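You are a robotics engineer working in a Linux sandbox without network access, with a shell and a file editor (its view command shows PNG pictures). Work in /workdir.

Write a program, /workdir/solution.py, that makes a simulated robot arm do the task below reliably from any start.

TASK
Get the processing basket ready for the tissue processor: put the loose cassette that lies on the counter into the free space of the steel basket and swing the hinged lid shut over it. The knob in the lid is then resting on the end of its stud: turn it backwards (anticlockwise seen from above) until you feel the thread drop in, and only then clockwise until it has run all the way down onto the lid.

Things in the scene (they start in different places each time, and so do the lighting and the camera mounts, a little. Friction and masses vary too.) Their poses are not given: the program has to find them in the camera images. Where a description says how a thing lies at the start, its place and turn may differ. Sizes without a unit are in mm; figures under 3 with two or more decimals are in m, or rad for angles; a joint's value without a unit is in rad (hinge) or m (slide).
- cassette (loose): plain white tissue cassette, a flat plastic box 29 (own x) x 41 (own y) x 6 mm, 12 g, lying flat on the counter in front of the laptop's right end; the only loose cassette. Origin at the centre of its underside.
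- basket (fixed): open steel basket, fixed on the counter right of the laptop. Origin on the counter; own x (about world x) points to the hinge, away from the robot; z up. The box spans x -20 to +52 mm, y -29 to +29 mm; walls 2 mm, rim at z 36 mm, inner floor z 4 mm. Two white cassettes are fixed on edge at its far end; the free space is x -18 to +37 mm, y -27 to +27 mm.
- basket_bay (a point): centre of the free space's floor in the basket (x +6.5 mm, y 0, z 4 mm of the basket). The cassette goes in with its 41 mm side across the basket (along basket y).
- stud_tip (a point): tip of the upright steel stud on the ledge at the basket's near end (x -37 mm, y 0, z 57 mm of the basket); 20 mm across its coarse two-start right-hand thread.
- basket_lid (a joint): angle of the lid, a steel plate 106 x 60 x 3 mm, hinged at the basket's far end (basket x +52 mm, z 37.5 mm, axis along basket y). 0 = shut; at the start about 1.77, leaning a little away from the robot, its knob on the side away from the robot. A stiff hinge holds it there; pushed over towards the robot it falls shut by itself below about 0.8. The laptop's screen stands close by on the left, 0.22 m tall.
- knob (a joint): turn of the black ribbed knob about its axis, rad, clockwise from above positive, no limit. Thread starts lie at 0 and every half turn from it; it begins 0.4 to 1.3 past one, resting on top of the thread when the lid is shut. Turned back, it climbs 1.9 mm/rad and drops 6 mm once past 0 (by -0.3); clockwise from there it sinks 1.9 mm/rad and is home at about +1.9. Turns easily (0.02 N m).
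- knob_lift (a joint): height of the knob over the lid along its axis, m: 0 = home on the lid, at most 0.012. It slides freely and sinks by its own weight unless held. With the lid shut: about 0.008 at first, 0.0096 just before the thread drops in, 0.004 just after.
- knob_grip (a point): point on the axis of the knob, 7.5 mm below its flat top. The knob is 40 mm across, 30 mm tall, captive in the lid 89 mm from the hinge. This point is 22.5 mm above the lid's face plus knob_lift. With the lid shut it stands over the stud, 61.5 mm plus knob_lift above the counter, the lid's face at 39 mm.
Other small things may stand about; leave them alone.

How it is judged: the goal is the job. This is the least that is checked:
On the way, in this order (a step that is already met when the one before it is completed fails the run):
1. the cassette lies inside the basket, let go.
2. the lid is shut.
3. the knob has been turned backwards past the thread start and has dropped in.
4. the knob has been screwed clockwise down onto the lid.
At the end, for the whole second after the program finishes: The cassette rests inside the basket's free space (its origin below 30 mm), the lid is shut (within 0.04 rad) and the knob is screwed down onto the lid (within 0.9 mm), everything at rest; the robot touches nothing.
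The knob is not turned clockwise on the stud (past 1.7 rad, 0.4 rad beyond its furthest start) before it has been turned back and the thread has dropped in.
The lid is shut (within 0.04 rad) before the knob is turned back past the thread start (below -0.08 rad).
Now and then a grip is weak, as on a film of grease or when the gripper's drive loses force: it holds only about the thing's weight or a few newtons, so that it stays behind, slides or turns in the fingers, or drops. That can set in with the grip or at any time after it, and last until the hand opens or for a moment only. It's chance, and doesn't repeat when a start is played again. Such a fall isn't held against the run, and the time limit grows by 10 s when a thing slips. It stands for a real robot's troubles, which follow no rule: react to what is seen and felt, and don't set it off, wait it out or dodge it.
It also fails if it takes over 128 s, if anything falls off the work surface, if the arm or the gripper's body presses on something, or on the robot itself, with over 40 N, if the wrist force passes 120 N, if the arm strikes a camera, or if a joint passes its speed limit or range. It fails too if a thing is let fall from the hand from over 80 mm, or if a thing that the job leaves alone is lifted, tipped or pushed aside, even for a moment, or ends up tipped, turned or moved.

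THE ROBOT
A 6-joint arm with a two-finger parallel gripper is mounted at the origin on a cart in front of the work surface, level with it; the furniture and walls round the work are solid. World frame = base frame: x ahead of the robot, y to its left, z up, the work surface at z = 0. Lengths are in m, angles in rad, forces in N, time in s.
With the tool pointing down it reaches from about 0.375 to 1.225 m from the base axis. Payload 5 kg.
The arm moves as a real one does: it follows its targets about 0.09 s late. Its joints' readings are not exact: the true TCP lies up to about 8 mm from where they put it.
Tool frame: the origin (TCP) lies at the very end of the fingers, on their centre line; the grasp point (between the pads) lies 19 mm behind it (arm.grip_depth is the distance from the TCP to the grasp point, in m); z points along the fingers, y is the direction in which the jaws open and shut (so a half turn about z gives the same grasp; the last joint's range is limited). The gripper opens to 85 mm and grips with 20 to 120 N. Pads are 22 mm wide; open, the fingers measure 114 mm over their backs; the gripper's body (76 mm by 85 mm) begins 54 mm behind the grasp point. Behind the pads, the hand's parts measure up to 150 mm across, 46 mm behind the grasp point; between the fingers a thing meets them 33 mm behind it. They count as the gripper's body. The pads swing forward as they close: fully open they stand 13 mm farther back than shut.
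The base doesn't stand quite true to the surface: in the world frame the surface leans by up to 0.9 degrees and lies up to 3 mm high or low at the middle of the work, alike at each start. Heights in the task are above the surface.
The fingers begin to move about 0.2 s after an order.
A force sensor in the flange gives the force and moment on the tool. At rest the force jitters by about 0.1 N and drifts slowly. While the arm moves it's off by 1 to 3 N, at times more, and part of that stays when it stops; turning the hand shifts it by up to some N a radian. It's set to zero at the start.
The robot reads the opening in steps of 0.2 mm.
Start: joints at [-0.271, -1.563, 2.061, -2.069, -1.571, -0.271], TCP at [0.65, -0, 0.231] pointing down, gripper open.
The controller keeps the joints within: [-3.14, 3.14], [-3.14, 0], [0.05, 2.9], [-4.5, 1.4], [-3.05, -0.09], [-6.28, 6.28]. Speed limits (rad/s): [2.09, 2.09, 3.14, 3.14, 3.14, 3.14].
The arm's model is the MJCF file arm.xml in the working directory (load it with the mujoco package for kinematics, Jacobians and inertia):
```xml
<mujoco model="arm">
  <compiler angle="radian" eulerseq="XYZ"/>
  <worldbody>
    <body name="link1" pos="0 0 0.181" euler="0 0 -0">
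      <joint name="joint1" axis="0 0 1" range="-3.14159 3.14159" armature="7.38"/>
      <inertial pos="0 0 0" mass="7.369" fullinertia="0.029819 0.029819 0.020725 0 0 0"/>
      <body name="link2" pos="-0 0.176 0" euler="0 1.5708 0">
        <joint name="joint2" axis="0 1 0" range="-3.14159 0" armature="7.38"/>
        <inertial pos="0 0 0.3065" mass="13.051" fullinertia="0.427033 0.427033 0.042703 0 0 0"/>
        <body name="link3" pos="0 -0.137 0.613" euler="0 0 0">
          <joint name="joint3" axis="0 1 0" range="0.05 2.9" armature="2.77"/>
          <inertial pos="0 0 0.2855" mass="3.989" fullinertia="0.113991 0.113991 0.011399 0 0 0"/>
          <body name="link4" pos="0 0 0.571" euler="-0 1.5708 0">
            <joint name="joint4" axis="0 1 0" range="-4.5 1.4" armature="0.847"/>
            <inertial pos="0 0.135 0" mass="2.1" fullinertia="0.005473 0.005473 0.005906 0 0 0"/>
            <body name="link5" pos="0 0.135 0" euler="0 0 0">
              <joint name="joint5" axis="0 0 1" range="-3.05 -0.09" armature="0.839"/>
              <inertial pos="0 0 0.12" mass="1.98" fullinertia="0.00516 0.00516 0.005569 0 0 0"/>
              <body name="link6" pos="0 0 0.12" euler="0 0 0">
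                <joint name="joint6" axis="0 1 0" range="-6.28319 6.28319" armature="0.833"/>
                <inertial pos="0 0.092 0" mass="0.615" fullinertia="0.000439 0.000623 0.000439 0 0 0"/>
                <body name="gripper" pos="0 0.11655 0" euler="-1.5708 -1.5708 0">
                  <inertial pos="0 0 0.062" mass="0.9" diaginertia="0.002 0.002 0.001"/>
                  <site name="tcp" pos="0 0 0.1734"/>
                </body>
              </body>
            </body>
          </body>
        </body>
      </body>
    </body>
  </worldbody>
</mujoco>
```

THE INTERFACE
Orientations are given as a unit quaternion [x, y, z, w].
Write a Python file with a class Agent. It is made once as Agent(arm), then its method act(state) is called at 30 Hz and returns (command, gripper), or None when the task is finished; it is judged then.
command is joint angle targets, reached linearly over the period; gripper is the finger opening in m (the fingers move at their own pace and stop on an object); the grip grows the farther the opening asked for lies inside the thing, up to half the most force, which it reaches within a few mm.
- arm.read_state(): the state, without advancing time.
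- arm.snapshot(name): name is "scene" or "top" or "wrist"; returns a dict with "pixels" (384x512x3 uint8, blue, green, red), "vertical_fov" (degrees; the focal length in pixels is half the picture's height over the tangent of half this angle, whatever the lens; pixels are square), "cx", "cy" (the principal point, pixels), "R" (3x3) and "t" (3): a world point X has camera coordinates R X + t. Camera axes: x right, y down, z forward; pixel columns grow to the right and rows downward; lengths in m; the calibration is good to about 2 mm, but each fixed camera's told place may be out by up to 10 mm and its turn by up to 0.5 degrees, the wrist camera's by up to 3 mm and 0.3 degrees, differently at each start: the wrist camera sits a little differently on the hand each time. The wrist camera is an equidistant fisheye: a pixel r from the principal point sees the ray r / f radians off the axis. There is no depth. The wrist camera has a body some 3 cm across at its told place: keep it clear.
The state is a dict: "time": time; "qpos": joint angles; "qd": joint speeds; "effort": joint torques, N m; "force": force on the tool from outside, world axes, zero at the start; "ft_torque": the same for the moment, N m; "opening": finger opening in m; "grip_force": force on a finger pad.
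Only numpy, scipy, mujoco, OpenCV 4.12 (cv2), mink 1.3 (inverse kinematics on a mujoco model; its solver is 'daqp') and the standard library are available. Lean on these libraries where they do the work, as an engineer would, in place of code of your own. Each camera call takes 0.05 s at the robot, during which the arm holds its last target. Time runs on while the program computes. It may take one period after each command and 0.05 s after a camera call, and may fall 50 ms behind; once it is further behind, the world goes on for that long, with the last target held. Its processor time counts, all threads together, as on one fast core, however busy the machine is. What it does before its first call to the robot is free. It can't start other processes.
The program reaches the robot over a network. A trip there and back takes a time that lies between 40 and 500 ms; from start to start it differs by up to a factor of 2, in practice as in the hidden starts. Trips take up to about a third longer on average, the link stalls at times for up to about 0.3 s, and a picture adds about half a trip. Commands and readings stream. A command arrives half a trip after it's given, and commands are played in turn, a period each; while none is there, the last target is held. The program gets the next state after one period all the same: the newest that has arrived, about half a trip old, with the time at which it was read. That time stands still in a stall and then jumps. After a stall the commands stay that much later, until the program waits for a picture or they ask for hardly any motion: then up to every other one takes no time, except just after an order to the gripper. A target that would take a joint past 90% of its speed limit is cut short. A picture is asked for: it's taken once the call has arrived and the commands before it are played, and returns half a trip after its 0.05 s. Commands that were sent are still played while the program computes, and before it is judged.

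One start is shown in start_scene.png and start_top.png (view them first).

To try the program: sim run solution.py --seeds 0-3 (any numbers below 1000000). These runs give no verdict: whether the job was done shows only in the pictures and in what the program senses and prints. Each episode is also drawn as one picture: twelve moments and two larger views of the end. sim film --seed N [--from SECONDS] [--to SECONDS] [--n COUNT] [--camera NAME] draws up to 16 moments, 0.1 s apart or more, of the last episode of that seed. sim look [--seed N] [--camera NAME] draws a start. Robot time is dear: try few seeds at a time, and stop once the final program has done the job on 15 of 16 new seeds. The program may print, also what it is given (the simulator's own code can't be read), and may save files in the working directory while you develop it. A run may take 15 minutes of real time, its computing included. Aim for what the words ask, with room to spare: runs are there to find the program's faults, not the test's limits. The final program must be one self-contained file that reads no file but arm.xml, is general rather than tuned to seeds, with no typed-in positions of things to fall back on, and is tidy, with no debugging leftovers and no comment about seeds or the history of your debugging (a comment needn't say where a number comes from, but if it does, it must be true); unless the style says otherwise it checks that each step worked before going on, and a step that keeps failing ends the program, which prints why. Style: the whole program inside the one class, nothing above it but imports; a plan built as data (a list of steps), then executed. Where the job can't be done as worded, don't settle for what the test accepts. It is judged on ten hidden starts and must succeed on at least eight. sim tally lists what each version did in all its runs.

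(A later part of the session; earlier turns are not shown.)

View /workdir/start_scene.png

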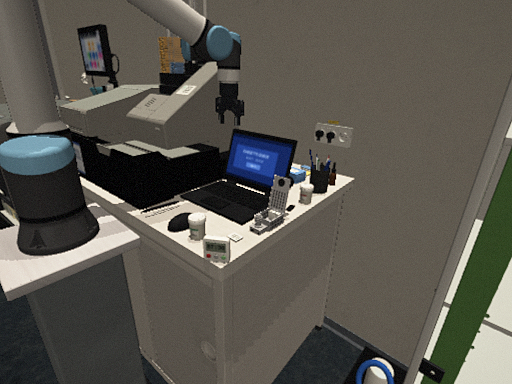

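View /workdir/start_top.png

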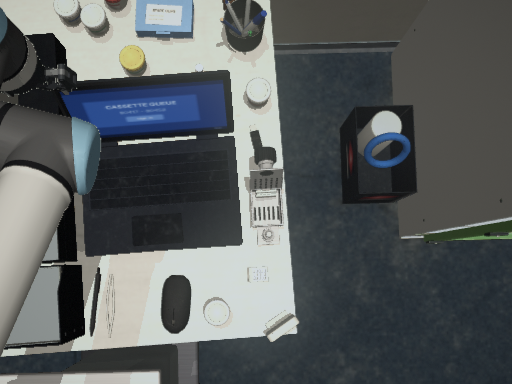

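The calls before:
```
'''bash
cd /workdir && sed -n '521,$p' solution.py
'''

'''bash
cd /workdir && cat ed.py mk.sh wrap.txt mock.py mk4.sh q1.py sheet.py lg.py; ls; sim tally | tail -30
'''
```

```text
            rest = self.state["force"][2]
            gave = not (yield from self.move(self.pose - 0.003 * self.UP, speed=0.003, margin=None,
                                             until=lambda: self.state["force"][2] - rest > 3))
            # A knob that slipped down between the fingers is seen to have dropped, but not felt.
            if (yield from self.release_knob()) > (0.0015 if gave else 0.003):
                break
        else:
            raise self.StepFailed("the thread has not dropped in")
        yield from self.grip(self.KNOB_HELD)
        yield from self.swing(low + 0.25, self.LEAD)  # well clear of the thread's start
        self.knob[2] += 0.25 * self.LEAD
        yield from self.grip(self.KNOB_FREE)

    def screw_down(self):
        """Turn clockwise a stroke at a time until the knob is felt to bind and seen to be down."""
        def twist():
            return self.state["ft_torque"] @ self.tool_frame(self.state["qpos"])[1][:, 2]

        low, high, _ = self.stroke
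        for _ in range(int(np.ceil(3.3 / (high - low))) + 1):
            yield from self.swing(high)
            yield from self.grip(self.KNOB_HELD)
            rest = twist()
            bound = yield from self.swing(low, self.LEAD, until=lambda: rest - twist() > 0.2)
            yield from self.release_knob()
            if bound:
                return
        raise self.StepFailed("the knob does not run down onto the lid")

    def withdraw(self):
        yield from self.move(self.pose + 0.06 * self.UP)
        yield from self.settle()
        self.require(self.state["grip_force"] < 0.2, "the fingers still touch something")

    def require(self, condition, why):
        if not condition:
            raise self.StepFailed(why)

    # ------------------------------------------------------------------ motion

    def hold(self, seconds):
        for _ in range(round(seconds * self.RATE)):
            yield self.joints, self.opening

    def grip(self, opening):
        self.opening = opening
        yield from self.hold(0.5)

    def settle(self, until=None):
        """Wait for the readings to catch up with the commands; True if until() comes first."""
        for _ in range(round(1.5 * self.RATE)):
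            yield self.joints, self.opening
            if until and until():
                return True
            if (np.abs(self.state["qpos"] - self.joints).max() < 0.006
                    and np.abs(self.state["qd"]).max() < 0.01):
                break
        return False

    def smooth(self, poses, speed, turn_rate):
        """Poses, one a period, from the present one along the given ones with rounded corners."""
        poses = np.array([self.pose, *poses])
        legs = np.diff(poses, axis=0)
        seconds = np.maximum(np.linalg.norm(legs[:, :3], axis=1) / speed,
                             np.abs(legs[:, 3:]).max(axis=1) / turn_rate)
        ticks = np.r_[0, np.cumsum(seconds * self.RATE + 1e-6)]
        dense = make_interp_spline(ticks, poses, k=1)(np.arange(-5, ticks[-1] + 6).clip(0, ticks[-1]))
        for width in (7, 5):
            dense = uniform_filter1d(dense, width, axis=0, mode="nearest")
        return dense[1:]

    def trajectory(self, poses, speed, turn_rate=1.5):
        """Joint targets along the poses, within the joints' speeds; None if out of reach."""
        path = [self.joints]
        for pose in self.smooth(poses, speed, turn_rate):
            path.append(self.solve(pose, path[-1]))
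            if path[-1] is None or self.shoulder_gap(path[-1]) < 0.001:
                return None
        haste = max(1, (np.abs(np.diff(path, axis=0)) * self.RATE / self.JOINT_SPEED).max())
        last = len(path) - 1
        times = np.linspace(0, last, int(np.ceil(last * haste)) + 1)[1:]
        return make_interp_spline(range(last + 1), path)(times)

    def is_clear(self, path, margin):
        """Whether the path keeps the margin, or at least the room it starts with."""
        if path is None or margin is None:
            return path is not None
        now = self.state["opening"]
        goal = now if self.load else self.opening
        closing = np.arange(len(path)) < 0.7 * self.RATE
        widths = np.where(closing, max(now, goal), goal)
        margin = min(margin, self.clearance(self.joints, widths[0], self.load) - 0.0005)
        return all(self.clearance(q, width, self.load) > margin for q, width in zip(path, widths))

    def play(self, path, end, until=None):
        """Send the path. Returns True, and holds where it is, as soon as until() is met."""
        for self.joints in path:
            yield self.joints, self.opening
            if until and until():
                self.pose = self.as_pose(*self.tool_frame(self.joints))
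                return True
        self.pose = np.array(end)
        return bool(until) and (yield from self.settle(until))

    def move(self, *poses, speed=0.2, turn_rate=1.5, margin=0.002, until=None):
        path = self.trajectory(poses, speed, turn_rate)
        self.require(self.is_clear(path, margin), "the way is blocked")
        return (yield from self.play(path, poses[-1], until))

    def travel(self, goal, *approach):
        """Go to a pose by the lowest clear route, arriving by way of the offsets in approach."""
        if np.allclose(goal, self.pose, atol=0.02) and not approach:
            return
        finish = [goal + np.r_[offset, 0, 0, 0] for offset in approach] + [goal]
        speeds = np.r_[0.15, 0.25, 0.15, [0.07] * len(approach)]
        width = self.state["opening"] if self.load else self.opening
        near = min(self.room(pose, width, self.load) for pose in finish) - 0.001
        for margin, lift in product((np.clip(near, 0.002, 0.008), 0.002), (0.015, 0.035, 0.06, 0.1)):
            high = min(self.pose[2], finish[0][2]) + lift
            raised = [np.r_[p[:2], max(p[2], high), p[3:]] for p in (self.pose, finish[0])]
            path = self.trajectory(raised + finish, speeds)
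            if self.is_clear(path, margin):
                yield from self.play(path, goal)
                return
        raise self.StepFailed("there is no clear way for the arm")

    def touch_down(self, pose):
        """Creep down onto a pose until the pads touch; returns how far above it they did."""
        yield from self.travel(pose + 0.0018 * self.UP, (0, 0, 0.015))
        for tick in range(round(3.5 * self.RATE)):
            self.pose = pose + max(-0.003, 0.0018 - 0.002 * tick / self.RATE) * self.UP
            yield self.step_to(self.pose)
            rise = self.tool_frame(self.state["qpos"])[0][2] - pose[2]
            if self.state["grip_force"] > 0.3:
                self.require(rise < 0.0035, "the fingertips touched something too high up")
                self.cassette[2] += rise
                return rise
        raise self.StepFailed("the fingertips touched nothing")

    def step_to(self, pose):
        joints = self.solve(pose, self.joints)
        self.require(joints is not None and self.shoulder_gap(joints) > 0.001, "out of reach")
        self.joints = joints
        return joints, self.opening

    # ------------------------------------------------------------------ hand geometry

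    @staticmethod
    def heading(bearing):
        return np.array([np.cos(bearing), np.sin(bearing), 0])

    @staticmethod
    def attitude(pose):
        return Rotation.from_euler("ZYZ", [pose[3], pose[4] + np.pi, -pose[5]])

    @staticmethod
    def as_pose(place, turn):
        return np.r_[place, Rotation.from_matrix(turn * (-1, 1, -1)).as_euler("ZYZ")]

    def tool_frame(self, joints):
        self.chain.update(joints)
        site = self.chain.data.site("tcp")
        return site.xpos.copy(), site.xmat.reshape(3, 3).copy()

    def solve(self, pose, guess):
        """Joint angles for a pose, or None if the arm cannot take it."""
        self.chain.update(guess)
        self.tcp_task.set_target(mink.SE3(np.r_[self.attitude(pose).as_quat(scalar_first=True),
                                                pose[:3]]))
        for _ in range(12):
            step = mink.solve_ik(self.chain, [self.tcp_task], 1.0, "daqp", 1e-7)
            size = np.abs(step).max()
            self.chain.integrate_inplace(step, 0.5 / max(size, 0.5))
            if size < 0.003:
                reached = np.abs(self.tcp_task.compute_error(self.chain)).max() < 1e-4
                return self.chain.q if reached else None
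        return None

    @staticmethod
    def shoulder_gap(joints):
        """How much farther the base could turn before the shoulder touches the printer."""
        return joints[0] + 0.6419 - 0.034 * (joints[1] + 1.05)

    def least_lean(self, place, bearing, joints=WORK_POSTURE):
        """The least lean that keeps the shoulder off the printer, for an arm near these joints."""
        sideways = self.heading(joints[0] - self.shoulder_gap(joints) + 0.003 + np.pi / 2)
        reach = self.HAND_LENGTH * max(self.heading(bearing) @ sideways, 1e-3)
        return np.arcsin(np.clip((self.WRIST_OFFSET - place @ sideways) / reach, 0, 1))

    @staticmethod
    def finger_angle(opening):
        """Angle of the fingers' 57.5 mm links from the tool's axis."""
        return np.arcsin((opening / 2 - 0.0057) / 0.0575)

    def pad_reach(self, opening):
        """Tool z of the pads' ends, which draw back as the fingers open."""
        return 0.0575 * (np.cos(self.finger_angle(opening)) - np.cos(self.finger_angle(0)))

    def lowest_point(self, pose, opening):
        """From the TCP to the middle of the pads' lowest edge, or their lowest corner if rolled."""
        side = -np.sign(pose[5]) * (opening / 2 + 0.008)
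        return self.attitude(pose).apply((-0.011, side, self.pad_reach(opening)))

    def pose_on(self, point, bearing, roll, opening, spare=0.0):
        """The most upright pose (plus spare lean) that has the pads' lowest point at point."""
        pose = np.r_[point, bearing, 0, roll]
        joints = self.WORK_POSTURE
        for refresh in (False, False, True, False):
            if refresh and pose[4] < 1.4 and (solved := self.solve(pose, joints)) is not None:
                joints = solved
            pose[4] = self.least_lean(pose[:3], bearing, joints) + spare
            pose[:3] = point - self.lowest_point(pose, opening)
        return pose

    def view_of(self, target, bearings, back, height):
        """A roomy pose, back from the target and above it, that shows it beyond the fingers."""
        poses = []
        for extra, bearing in product((0, 0.02), bearings):
            place = target + back * self.heading(bearing) + (0, 0, height + extra)
            poses.append(np.r_[place, bearing, max(self.least_lean(place, bearing) + 0.02, 0.6), 0])
        return max(poses, key=lambda pose: min(self.room(pose, self.opening), self.ROOMY)
                   - 0.002 * abs(pose[3] - self.pose[3]))

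    def basket_view(self):
        return self.view_of(self.from_basket((-40, 0, 0)), [1.3], 0.095, 0.14)

    def counter_view(self):
        return self.view_of(self.corner + (-0.075, -0.01, 0), [0.8], 0.085, 0.12)

    # ------------------------------------------------------------------ clearance model

    def build_clearance_model(self, spec):
        """Add the outlines of the arm, the hand, the furniture and the things to the arm's model."""
        arm, tips = dict(contype=1, conaffinity=0), dict(contype=2, conaffinity=0)
        solid = dict(contype=0, conaffinity=3, margin=0.025)

        def hull(body, points, kind):
            name = f"hull{len(spec.meshes)}"
            spec.add_mesh(name=name, uservert=np.ravel(list(points)) * self.MM)
            body.add_geom(type=mujoco.mjtGeom.mjGEOM_MESH, meshname=name, **kind)

        def rod(body, start, end, radius, kind):
            body.add_geom(type=mujoco.mjtGeom.mjGEOM_CYLINDER, size=[radius * self.MM, 0, 0],
                          fromto=np.r_[start, end] * self.MM, **kind)

        def rings(*levels):
            return [(*point, z) for radius, z in levels for point in self.circle(1, 16) * radius]

        def link(parent, side, y, z, kind, *shapes):
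            body = parent.add_body(pos=np.array([0, side * y, z]) * self.MM)
            body.add_joint(axis=[side, 0, 0])
            for shape in shapes:
                hull(body, [(s * a, side * b, c) for a, b, c in shape for s in (1, -1)], kind)
            return body

        def thing(name):
            return spec.worldbody.add_body(name=name, mocap=True, pos=[0, 0, -(name != "cell")])

        rod(spec.body("link3"), (0, 0, 0), (0, 0, 571), 48, arm)
        rod(spec.body("link4"), (0, -59, 0), (0, 135, 0), 50, arm)
        rod(spec.body("link5"), (0, 0, -59), (0, 0, 120), 50, arm)
        rod(spec.body("link5"), (0, -59, 120), (0, 117, 120), 47, arm)
        hand = spec.body("gripper")
        hull(hand, [*rings((38, 0), (38, 45)), *product((-21, 21), (-43, 43), (60, 72)),
                    *product((-15, 15), (-20, 20), [100])], arm)
        rod(hand, (72, -8, 10), (72, -8, 50), 24, arm)  # wrist camera
        for side in (1, -1):
            link(hand, side, 30.6, 65.7, arm, [(14, 0, -6), (14, 33, -11), (14, 38, -6),
                                               (14, 44, 45), (14, 38, 50), (14, 31, 45)])
            inner = link(hand, side, 13.2, 71.7, arm,
                         [(20, -6, 3), (20, 5, -5), (15, 43, 43), (15, 34, 50)])
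            link(inner, side, 37, 44, tips, list(product([11], (-7.5, 0.5), (7, 44.5))),
                 [(13, -6, 0), (13, 22, -11), (13, 23, -3), (7.5, 7, 33), (7.5, 5, 39), (7.5, 0, 39)])

        cell = thing("cell")
        hull(cell, product((200, 1000), (-430, 600), (-50, 0)), {**solid, "conaffinity": 1})
        hull(cell, [(x, y, z) for x, y in ((394, -325), (380, -26), (603, -315), (588, -16))
                    for z in (0, 19)], solid)                                 # laptop
        hull(cell, [(x + d, y, z) for d in (-4, 14) for x, y, z in (
            (605, -318, 15), (590, -15, 15), (672, -316, 225), (657, -10, 225))], solid)  # screen
        hull(cell, [(x, y + d, z) for x, y in ((222, -18), (365, -11))
                    for d, z in product((0, 160), (0, 190))], solid)          # printer's tray
        hull(cell, product((368, 760), (-7, 300), (0, 160)), solid)           # printer's base
        hull(cell, product((385, 590), (50, 300), (160, 330)), solid)         # printer's hood

        basket = thing("basket")
        for xs, ys, top in (((-20, 52), (27, 29), 36), ((-20, 52), (-29, -27), 36),
                            ((-20, -18), (-29, 29), 36), ((37, 52), (-29, 29), 36),
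                            ((-56, -20), (-22, 22), 20)):
            hull(basket, product(xs, ys, (0, top)), solid)
        rod(basket, (-37, 0, 0), (-37, 0, 57), 11, solid)
        lid = thing("lid")
        hull(lid, product((-106, 0), (-30, 30), (-1.5, 1.5)), solid)
        rod(lid, (-89, 0, 0), (-89, 0, 42), 20, solid)
        rod(thing("jar"), (0, 0, 0), (0, 0, 61), 27, solid)
        hull(thing("mouse"), rings(((60, 34), 0), ((60, 34), 20), ((38, 20), 37)), solid)
        cassette = spec.worldbody.add_body(name="cassette")
        cassette.add_freejoint()
        hull(cassette, [(*p, z) for p in self.rectangle(41, 29) for z in (0, 6)], tips)
        return spec.compile()

    def put(self, name, place, turn=Rotation.identity()):
        index = self.model.body(name).mocapid[0]
        self.data.mocap_pos[index] = place
        self.data.mocap_quat[index] = turn.as_quat(scalar_first=True)

    def place_basket(self, lid_angle=None):
        angle = self.lid_angle if lid_angle is None else lid_angle
        self.put("basket", self.basket[:3], Rotation.from_euler("z", self.basket[3]))
        self.put("lid", self.from_basket(self.HINGE), Rotation.from_euler("ZY", [self.basket[3], angle]))

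    def from_basket(self, points, basket=None):
        """World positions of points given in mm in the basket's frame."""
        basket = self.basket if basket is None else basket
        return basket[:3] + self.MM * np.asarray(points) @ Rotation.from_euler("z", basket[3]).as_matrix().T

    def from_lid(self, points, angle):
        """Basket coordinates of points given in the lid's frame, both in mm."""
        return self.HINGE + np.asarray(points) @ Rotation.from_euler("y", angle).as_matrix().T

    def clearance(self, joints, opening, load=None, cassette=(0, 0, 3, 1, 0, 0, 0)):
        """Least distance from the robot and the cassette to anything they must not touch."""
        if load:
            place, turn = self.tool_frame(joints)
            cassette = np.r_[place + turn @ load[0],
                             (Rotation.from_matrix(turn) * load[1]).as_quat(scalar_first=True)]
        fold = self.finger_angle(0.0854) - self.finger_angle(opening)
        self.data.qpos[:] = np.concatenate([joints, [fold, fold, -fold] * 2, cassette])
        mujoco.mj_kinematics(self.model, self.data)
        mujoco.mj_collision(self.model, self.data)
        return self.data.contact.dist.min(initial=0.025)

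    def room(self, pose, opening, load=None):
        """Clearance of a pose; negative if it is out of reach."""
        joints = self.solve(pose, self.WORK_POSTURE) if pose[4] < 1.4 else None
        if joints is None:
            return -1
        if self.shoulder_gap(joints) < 0.002:
            return -0.03 + self.shoulder_gap(joints)
        return self.clearance(joints, opening, load)

    def cassette_room(self, spot):
        """Clearance of the cassette lying at a spot, with the arm out of the way."""
        turn = Rotation.from_euler("z", spot[3]).as_quat(scalar_first=True)
        return self.clearance([0, -1.57, 0.1, 0, -1.57, 0], 0, cassette=np.r_[spot[:3], turn])

    # ------------------------------------------------------------------ vision

    @staticmethod
    def circle(radius, count=32):
        angles = np.linspace(0, 2 * np.pi, count, endpoint=False)
        return radius * np.c_[np.cos(angles), np.sin(angles)]

    @staticmethod
    def rectangle(length, width):
        return np.array([(1, 1), (-1, 1), (-1, -1), (1, -1)]) * (length / 2, width / 2)

    def look(self, camera="wrist"):
        """Take a picture; the view has its geometry and a mask of what the hand leaves free."""
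        yield from self.hold(0.13)
        shot = self.arm.snapshot(camera)
        self.state = self.arm.read_state()
        pixels = np.float32(shot["pixels"])
        grey = cv2.GaussianBlur(pixels.mean(axis=2), (0, 0), 0.7)
        colour = np.log(cv2.GaussianBlur(pixels, (0, 0), 1.2) + 10)
        view = dict(grey=grey, shade=np.log(grey + 10), tint=colour @ (1, -0.5, -0.5),
                    free=np.ones_like(grey), fisheye=camera == "wrist",
                    focal=len(grey) / 2 / np.tan(np.radians(shot["vertical_fov"]) / 2),
                    centre=(shot["cx"], shot["cy"]), R=shot["R"], eye=-shot["R"].T @ shot["t"])
        view["tcp"], view["turn"] = self.tool_frame(self.state["qpos"])
        if view["fisheye"]:
            view["eye"] = view["eye"] + view["turn"] @ self.camera_shift
        bodies = self.model.geom_bodyid
        self.mask_out(view, np.flatnonzero((bodies > self.model.body("gripper").id)
                                           & (bodies < self.model.body("cell").id)))
        return view

    def mask_out(self, view, geoms):
        """Blank the parts of a view that hulls of the clearance model cover."""
        self.clearance(self.state["qpos"], self.state["opening"])
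        for geom in geoms[self.model.geom_dataid[geoms] >= 0]:
            mesh = self.model.mesh(self.model.geom_dataid[geom])
            points = self.model.mesh_vert[mesh.vertadr[0]:][:mesh.vertnum[0]]
            points = self.data.geom_xpos[geom] + points @ self.data.geom_xmat[geom].reshape(3, 3).T
            outline = cv2.convexHull(np.int32(self.project(view, points)))
            cv2.fillConvexPoly(view["free"], outline, 0)
            cv2.polylines(view["free"], [outline], True, 0, 9)

    @staticmethod
    def project(view, points):
        local = (points - view["eye"]) @ view["R"].T
        radius = np.linalg.norm(local[..., :2], axis=-1) + 1e-12
        scale = np.arctan2(radius, local[..., 2]) / radius if view["fisheye"] else 1 / local[..., 2]
        return view["centre"] + view["focal"] * scale[..., None] * local[..., :2]

    def sample(self, view, points, plane="grey"):
        """The picture's value at each world point, and whether the point is in sight."""
        where = np.moveaxis(self.project(view, points), -1, 0)[::-1]
        return (map_coordinates(view[plane], where, order=1, mode="nearest"),
                map_coordinates(view["free"], where, order=0))

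    def contrast(self, view, pairs, masked=True):
        """Mean contrast over pairs of world points, the first meant dark and the second light."""
        grey, free = self.sample(view, pairs)
        step = grey[:, 1] - grey[:, 0]
        return np.mean(np.tanh(step / 80) * (free.min(axis=1) if masked else 1))

    @staticmethod
    def refine(match, starts, steps):
        """Parameters and score of the best match, climbing from the best of the starts."""
        start = np.array(max(starts, key=lambda p: match(np.array(p))))
        result = minimize(lambda u: -match(start + u * steps), 0 * start, method="Nelder-Mead",
                          options=dict(initial_simplex=np.eye(len(start) + 1, len(start), -1),
                                       xatol=0.03, fatol=1e-3))
        return start + result.x * steps, -result.fun

    def scan(self, views, centre, reach, shapes, turns, cues, step=0.001):
        """Best (x, y, z, turn) and score of an outline in the level plane round centre.

        Edges count by their direction rather than their strength, so that the faint outline of
        a white thing on the white counter outweighs the hard edge of a shadow.
        """
        def edges(image):
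            return cv2.Scharr(image, -1, 1, 0) / 32 + 1j * cv2.Scharr(image, -1, 0, 1) / 32

        def channels(slopes):
            return np.float32(np.dstack([part for s in slopes for part in (s.real, s.imag)]))

        size = int(np.linalg.norm(np.vstack(shapes), axis=1).max() * self.MM / step) + 4
        span = int(reach / step)
        axis = np.arange(-span - size, span + size + 1) * step
        ground = centre + np.stack(np.meshgrid(axis, axis, [0]), axis=-1)[:, :, 0]
        fields = np.zeros((len(cues), len(axis), len(axis)), complex)
        for view, (field, (plane, faint, sign)) in product(views, zip(fields, cues)):
            values, free = self.sample(view, ground, plane)
            slope = edges(values)
            slope = free * slope / np.hypot(np.abs(slope), faint)
            field += sign * slope if sign else slope ** 2
        fields = channels(fields) / (len(views) * len(cues))

        best = (None, -np.inf)
        for turn in turns:
            stencil = np.zeros((8 * size + 4,) * 2, np.float32)
            spin = Rotation.from_euler("z", turn).as_matrix()[:2, :2] * self.MM / step
            cv2.fillPoly(stencil, [np.int32((s @ spin.T + size) * 4 + 2) for s in shapes], 1)
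            slope = edges(cv2.resize(stencil, None, fx=0.25, fy=0.25, interpolation=cv2.INTER_AREA))
            kernel = channels(slope if sign else slope ** 2 / (np.abs(slope) + 1e-9) for *_, sign in cues)
            scores = cv2.matchTemplate(fields, kernel, cv2.TM_CCORR) / np.abs(slope).sum()
            _, score, _, spot = cv2.minMaxLoc(scores)
            if score > best[1]:
                best = (np.r_[centre[:2] + (np.array(spot) - span) * step, centre[2], turn], score)
        return best
```

```text
import re
class Ed:
    def __init__(s,f='solution.py'): s.f=f; s.t=open(f).read()
    def sub(s,a,b):
        assert s.t.count(a)==1,(s.t.count(a),a); s.t=s.t.replace(a,b)
    def span(s,a,b,new):
        i=s.t.index(a); j=s.t.index(b,i); s.t=s.t[:i]+new+s.t[j:]
    def save(s): open(s.f,'w').write(s.t)
(cat solution.py wrap.txt; echo "STOP=${1:-99}; VERB=${2:-1}") > dev.py

import pickle, time, os
_Base = Agent
class _Arm:
    def __init__(s, arm, o): s.arm=arm; s.o=o
    def read_state(s): return s.arm.read_state()
    def snapshot(s, n):
        w=s.arm.snapshot(n); s.o.last=dict(w); return w
class Agent(_Base):
    def __init__(s, arm):
        s.id='data/R%d_%s'%(time.time()*1000%1e10,os.urandom(2).hex()); os.makedirs(s.id); s.n=0; s.tag=0; s.f=open(s.id+'/log.txt','w',buffering=1); s.ev=open(s.id+'/ev.txt','w',buffering=1)
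        np.set_printoptions(precision=4,suppress=True,linewidth=200)
        super().__init__(_Arm(arm,s)); print(s.id)
        for i,st in enumerate(s.plan): st['do']=s.tagged(i,st['name'],st['do'])
        s.plan=s.plan[:STOP]
    def say(s,*a):
        print('%.1f'%s.state['time'],*a,file=s.ev)
        if VERB: print('%.1f'%s.state['time'],*a)
    def tagged(s,i,name,f):
        def g(): s.tag=i; s.say('==',name,'cpu %.1f'%time.process_time()); yield from f()
        return g
    def act(s,st):
        r=super().act(st)
        if r is not None: s.f.write(' '.join('%.5f'%v for v in [st['time'],*st['qpos'],*st['effort'],*st['force'],*st['ft_torque'],st['opening'],*r[0],r[1],st['grip_force'],s.tag])+'\n')
        return r
    def look(s,camera='wrist'):
        v=yield from super().look(camera); v['n']=s.n
        pickle.dump({**v,'grey':None,'shade':None,'tint':None,'free':v['free']>0,'pixels':s.last['pixels'],'tag':s.tag,'st':s.state},open(s.id+'/v%02d.pkl'%s.n,'wb')); s.n+=1; return v
    def scan(s,views,centre,reach,shapes,turns,*c,**k):
        r=super().scan(views,centre,reach,shapes,turns,*c,**k); s.say('scan',[v['n'] for v in views],r[0],'%.2f'%r[1])
        for v in views:
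            for sh in shapes: pickle.dump((v['n'],s.project(v,s.from_basket(np.c_[sh,0*sh[:,0]],r[0]))),open(s.id+'/ov.pkl','ab'))
        return r
    def contrast(s,v,p,masked=True): s.cs[v['n']]=(v,p); return super().contrast(v,p,masked)
    def refine(s,m,a,b):
        s.cs={}; r=_Base.refine(m,a,b); m(r[0]); s.say('refine',list(s.cs),r[0],'%.2f'%r[1])
        for n,(v,p) in s.cs.items(): pickle.dump((n,s.project(v,p[:,0] if len(p)>200 else p.mean(1))),open(s.id+'/ov.pkl','ab'))
        return r
def _spy(n,gen=False):
    f=getattr(_Base,n,None)
    def g(s,*a,**k): r=f(s,*a,**k); s.say(n,r); return r
    def h(s,*a,**k): r=yield from f(s,*a,**k); s.say(n,r,s.knob if s.knob is not None else '',np.array(s.stroke) if n=='centre_on_knob' else ''); return r
    setattr(Agent,n,h if gen else g)
for _n in ('choose_stage','choose_slide','choose_release'): _spy(_n)
for _n in ('touch_down','release_knob','centre_on_knob','knob_gives'): _spy(_n,True)
"""Kinematic dry run: perception replaced by ground truth, every command checked for clearance."""
import sys,time,numpy as np,world,solution
from solution import Agent,Rotation
np.set_printoptions(precision=3,suppress=True,linewidth=200)
class M(Agent):
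    def look(s,camera='wrist'):
        yield from s.hold(.6); return dict(eye=np.array([.36,-.32,1.4]),R=np.diag([1,-1,-1.]))
    def scan(s,views,centre,reach,shapes,turns,*c,**k):
        if len(shapes)>1: return s.B+[0,0,.004,0],1
        if s.step>=4: return np.r_[centre,1.57],1
        return (s.C if s.cassette is None else s.cassette)+[0,0,.006,0],1
    def calibrate_camera(s,v): pass
    def fit_basket(s,*a): pass
    def fit_cell(s,v): pass
    def sample(s,v,p,*a): return 0*p[...,0],0
    def mask_out(s,*a): pass
    def find_clutter(s,v): s.put('jar',s.J); s.put('mouse',s.Mo)
    def contrast(s,*a): return 0
    def refine(s,m,a,b): return Agent.refine(m,a,b) if len(b)==5 else (np.zeros(len(b)),1)
    def touch_down(s,p):
        yield from s.travel(p+.0018*s.UP,(0,0,.015)); yield from s.hold(1.4); s.pose=p; s.step_to(p); return 0
    def slide(s,a,b,o): s.sl.append((int(np.degrees(a[3])),int(np.degrees(b[3])),int(np.degrees(a[4])),float(a[5]))); yield from super().slide(a,b,o)
    def find_thread(s):
        yield from s.swing(s.stroke[1],s.LEAD); yield from s.swing(s.stroke[0])
    def screw_down(s): yield from s.hold(.03)
rng=np.random.default_rng(int(sys.argv[2]) if len(sys.argv)>2 else 0)
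for i in eval(sys.argv[1]):
    a=M(None); a.sl=[]; l=np.load('lay.npy')[i]; l[2:16:4]=0; a.B,a.C,a.J,a.Mo=l[:4],l[4:8],l[8:11],l[12:15]
    def tag(k,f):
        def g(): a.step=k; yield from f()
        return g
    for k,st in enumerate(a.plan): st['do']=tag(k,st['do'])
    st={'time':0,'qpos':np.array([-0.271, -1.563, 2.061, -2.069, -1.571, -0.271]),'qd':np.zeros(6),'force':np.zeros(3),'ft_torque':np.zeros(3),'opening':.085,'grip_force':0}
    T=np.zeros(len(a.plan)); cl=np.full(len(a.plan),25.); cpu=0; q1=0; v=0
    while 1:
        t=time.process_time(); r=a.act(st); cpu+=time.process_time()-t
        if r is None: break
        v=max(v,np.abs(r[0]-st['qpos']).max()*30); st['time']+=1/30
        st['qpos']=r[0]; st['grip_force']=7*(a.step in(2,3)); st['opening']+=np.clip((max(r[1],a.pinch["width"]) if a.step in(3,4) else r[1])-st['opening'],-.005,.005); T[a.step]+=1/30; q1=min(q1,a.shoulder_gap(r[0])-.001)
        if T.sum()>2: cl[a.step]=min(cl[a.step],1e3*a.clearance(r[0],st['opening']))
    print(i,'T',T.round(0).astype(int),'cl',cl.round(0).astype(int),'cpu %.0f'%cpu,'BAD'*int(q1<0 or v>2.2),a.sl,a.pinch["width"],a.B[[0,3]],a.C[[0,1,3]],np.array(a.stroke))
for k in 0 1 2 3; do OMP_NUM_THREADS=1 python mock.py "range($k,120,4)" $((k+${1:-0})) > a$k 2>&1 & done; wait; cat a0 a1 a2 a3 | grep -v -e ^Done -e ^Trying
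import numpy as np,time
from solution import *
np.set_printoptions(precision=3,suppress=True,linewidth=200)
a=Agent(None); a.basket=np.array([.47,-.378,0,0]); a.lid_angle=1.77; a.place_basket(); a.put('mouse',[.27,-.17,0]); a.put('jar',[.24,-.25,0])
def who():
    if not a.data.ncon: return ''
    c=a.data.contact[int(np.argmin(a.data.contact.dist))]; return int(c.geom1),int(c.geom2)
if __name__=='__main__':
  for x in (.31,.325,.34,.355):
    for y in (-.33,-.31,-.29,-.27,-.25,-.23):
        r=[b for b in range(-10,80,2) if a.room(a.pose_on(np.array([x,y,.006]),np.radians(b),0,.008),.008)>.005]
        g=[b for b in range(-10,80,2) if a.best_grasp(np.array([x,y,0,np.radians(b)]),[0])[0]>.005]
        print(x,y,r[:1],r[-1:],g[:1],g[-1:])
  t=time.time(); [a.room(a.pose_on(np.array([.33,-.29,.006]),.6,0,.008),.008) for i in range(200)]; print((time.time()-t)/200)
  for bx in (.41,.44,.47,.5):
    a.basket[0]=bx; a.place_basket()
    for b in range(55,95,5):
        o=[]
        for z in (.04,.05):
            p=np.array([bx+.009,-.385,z]); l=a.least_lean(p,np.radians(b)); o+=[(int(np.degrees(l+d)),round(1e3*float(a.room(np.r_[p,np.radians(b),l+d,0],.036))),who()) for d in (0,.1,.2)]
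        print(bx,b,o)
import sys,glob,pickle,cv2,numpy as np
def load(d):
    V=[pickle.load(open(f,'rb')) for f in sorted(glob.glob(d+'/v*.pkl'))]; O=[]
    try:
        f=open(d+'/ov.pkl','rb')
        while 1: O.append(pickle.load(f))
    except Exception: pass
    return V,O
def draw(v,O,k=1.0):
    im=cv2.resize(v['pixels'],None,fx=k,fy=k,interpolation=cv2.INTER_CUBIC)
    for n,p in O:
        if n==v['n']:
            for x in p: cv2.circle(im,tuple(np.int32((x+.5)*k)),1,(0,0,255),-1)
    cv2.drawContours(im,[np.int32(c*k) for c in cv2.findContours(np.uint8(~v['free']),0,2)[0]],-1,(0,120,0))
    cv2.putText(im,'%d t%d'%(v['n'],v['tag']),(4,16),0,.6,(0,255,255)); return im
def tile(a,n,f='m.png'):
    a=a+[a[0]*0]*(-len(a)%n); cv2.imwrite(f,np.vstack([np.hstack(a[i:i+n]) for i in range(0,len(a),n)]))
if __name__=='__main__':
    D=sorted(glob.glob('data/R*')); a=[]
    for d in eval('D[%s]'%sys.argv[1]):
        V,O=load(d); a+=[draw(v,O) for v in eval('V[%s]'%(sys.argv[2] if len(sys.argv)>2 else ':'))]
    tile(a,4)
def full(v):
    p=np.float32(v['pixels']); g=cv2.GaussianBlur(p.mean(2),(0,0),.7); c=np.log(cv2.GaussianBlur(p,(0,0),1.2)+10)
    return {**v,'grey':g,'shade':np.log(g+10),'tint':c@(1,-.5,-.5),'free':np.float32(v['free'])}
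def scans(d):
    import re
    return [(eval(m[1]),np.array(m[2].split(),float),float(m[3])) for m in re.finditer(r'scan (\[.*?\]) \[(.*?)\] (\S+)',open(d+'/ev.txt').read())]
import numpy as np,glob,sys
from solution import Agent
np.set_printoptions(precision=1,suppress=True,linewidth=220,floatmode='fixed'); a=Agent(None)
D=sorted(glob.glob('data/R*')); L=np.loadtxt((D[int(sys.argv[1])] if len(sys.argv[1])<4 else sys.argv[1])+'/log.txt'); L=L[(L[:,0]>float(sys.argv[2]))&(L[:,0]<float(sys.argv[3]))]; z=L[0,13:19]
for r in L[::int(sys.argv[4])]:
    p=a.as_pose(*a.tool_frame(r[1:7])); R=a.tool_frame(r[1:7])[1]; c=a.as_pose(*a.tool_frame(r[20:26]))
    print('%.2f'%r[0],'cz %.1f z %.1f caz %.2f az %.2f'%(c[2]*1e3,p[2]*1e3,c[3],p[3]),'F',r[13:16]-z[:3],'tw %.3f'%(r[16:19]@R[:,2]),'e6 %.3f'%r[12],'op %.1f %.1f g %.1f'%(r[26]*1e3,r[19]*1e3,r[27]))
a0
a1
a2
a3
a4
all.txt
arm.xml
base.txt
c1.py
c2.py
c3.py
data
dev.py
drop.py
dry.py
e3.py
e4.py
e5.py
ed.py
k1.py
lay.npy
lay.py
lg.py
m.png
m0.png
m1.png
m2.png
mk.sh
mk4.sh
mock.py
p.py
pics
probe0.py
probe1.py
probe2.py
q1.py
q2.py
q3.py
q4.py
r1.py
r2.py
r3.py
r4.py
r5.py
r6.py
sheet.py
show.py
solution.py
spread.py
start_scene.png
start_top.png
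tops
util.py
world.py
wrap.txt
version 1, probe0.py: 2 runs, on seeds 0-1; peak wrist force 0 N, highest fall 0 mm, largest shift of a thing to be left alone 0 mm
version 2, probe1.py: 3 runs, on seeds 0-2; peak wrist force 5 N, highest fall 0 mm, largest shift of a thing to be left alone 0 mm
version 3, probe2.py: 2 runs, on seeds 0-1; peak wrist force 2 N, highest fall 0 mm, largest shift of a thing to be left alone 0 mm
version 4, e3.py: 1 runs, on seeds 0; peak wrist force 5 N, highest fall 0 mm, largest shift of a thing to be left alone 0 mm
version 5, e4.py: 1 runs, on seeds 0; peak wrist force 25 N, highest fall 0 mm, largest shift of a thing to be left alone 0 mm
version 6, dev.py: 3 runs, on seeds 2-4; peak wrist force 2 N, highest fall 0 mm, largest shift of a thing to be left alone 0 mm
version 7, dev.py: 8 runs, on seeds 4-11; peak wrist force 3 N, highest fall 0 mm, largest shift of a thing to be left alone 0 mm
version 8, dev.py: 1 runs, on seeds 7; peak wrist force 2 N, highest fall 0 mm, largest shift of a thing to be left alone 0 mm
version 9, e5.py: 2 runs, on seeds 7-8; peak wrist force 2 N, highest fall 0 mm, largest shift of a thing to be left alone 0 mm
version 10, dev.py: 1 runs, on seeds 7; peak wrist force 53 N, highest fall 12 mm, largest shift of a thing to be left alone 0 mm
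version 11, dev.py: 1 runs, on seeds 7; peak wrist force 17 N, highest fall 16 mm, largest shift of a thing to be left alone 0 mm
The program as it stands hasn't run.
```

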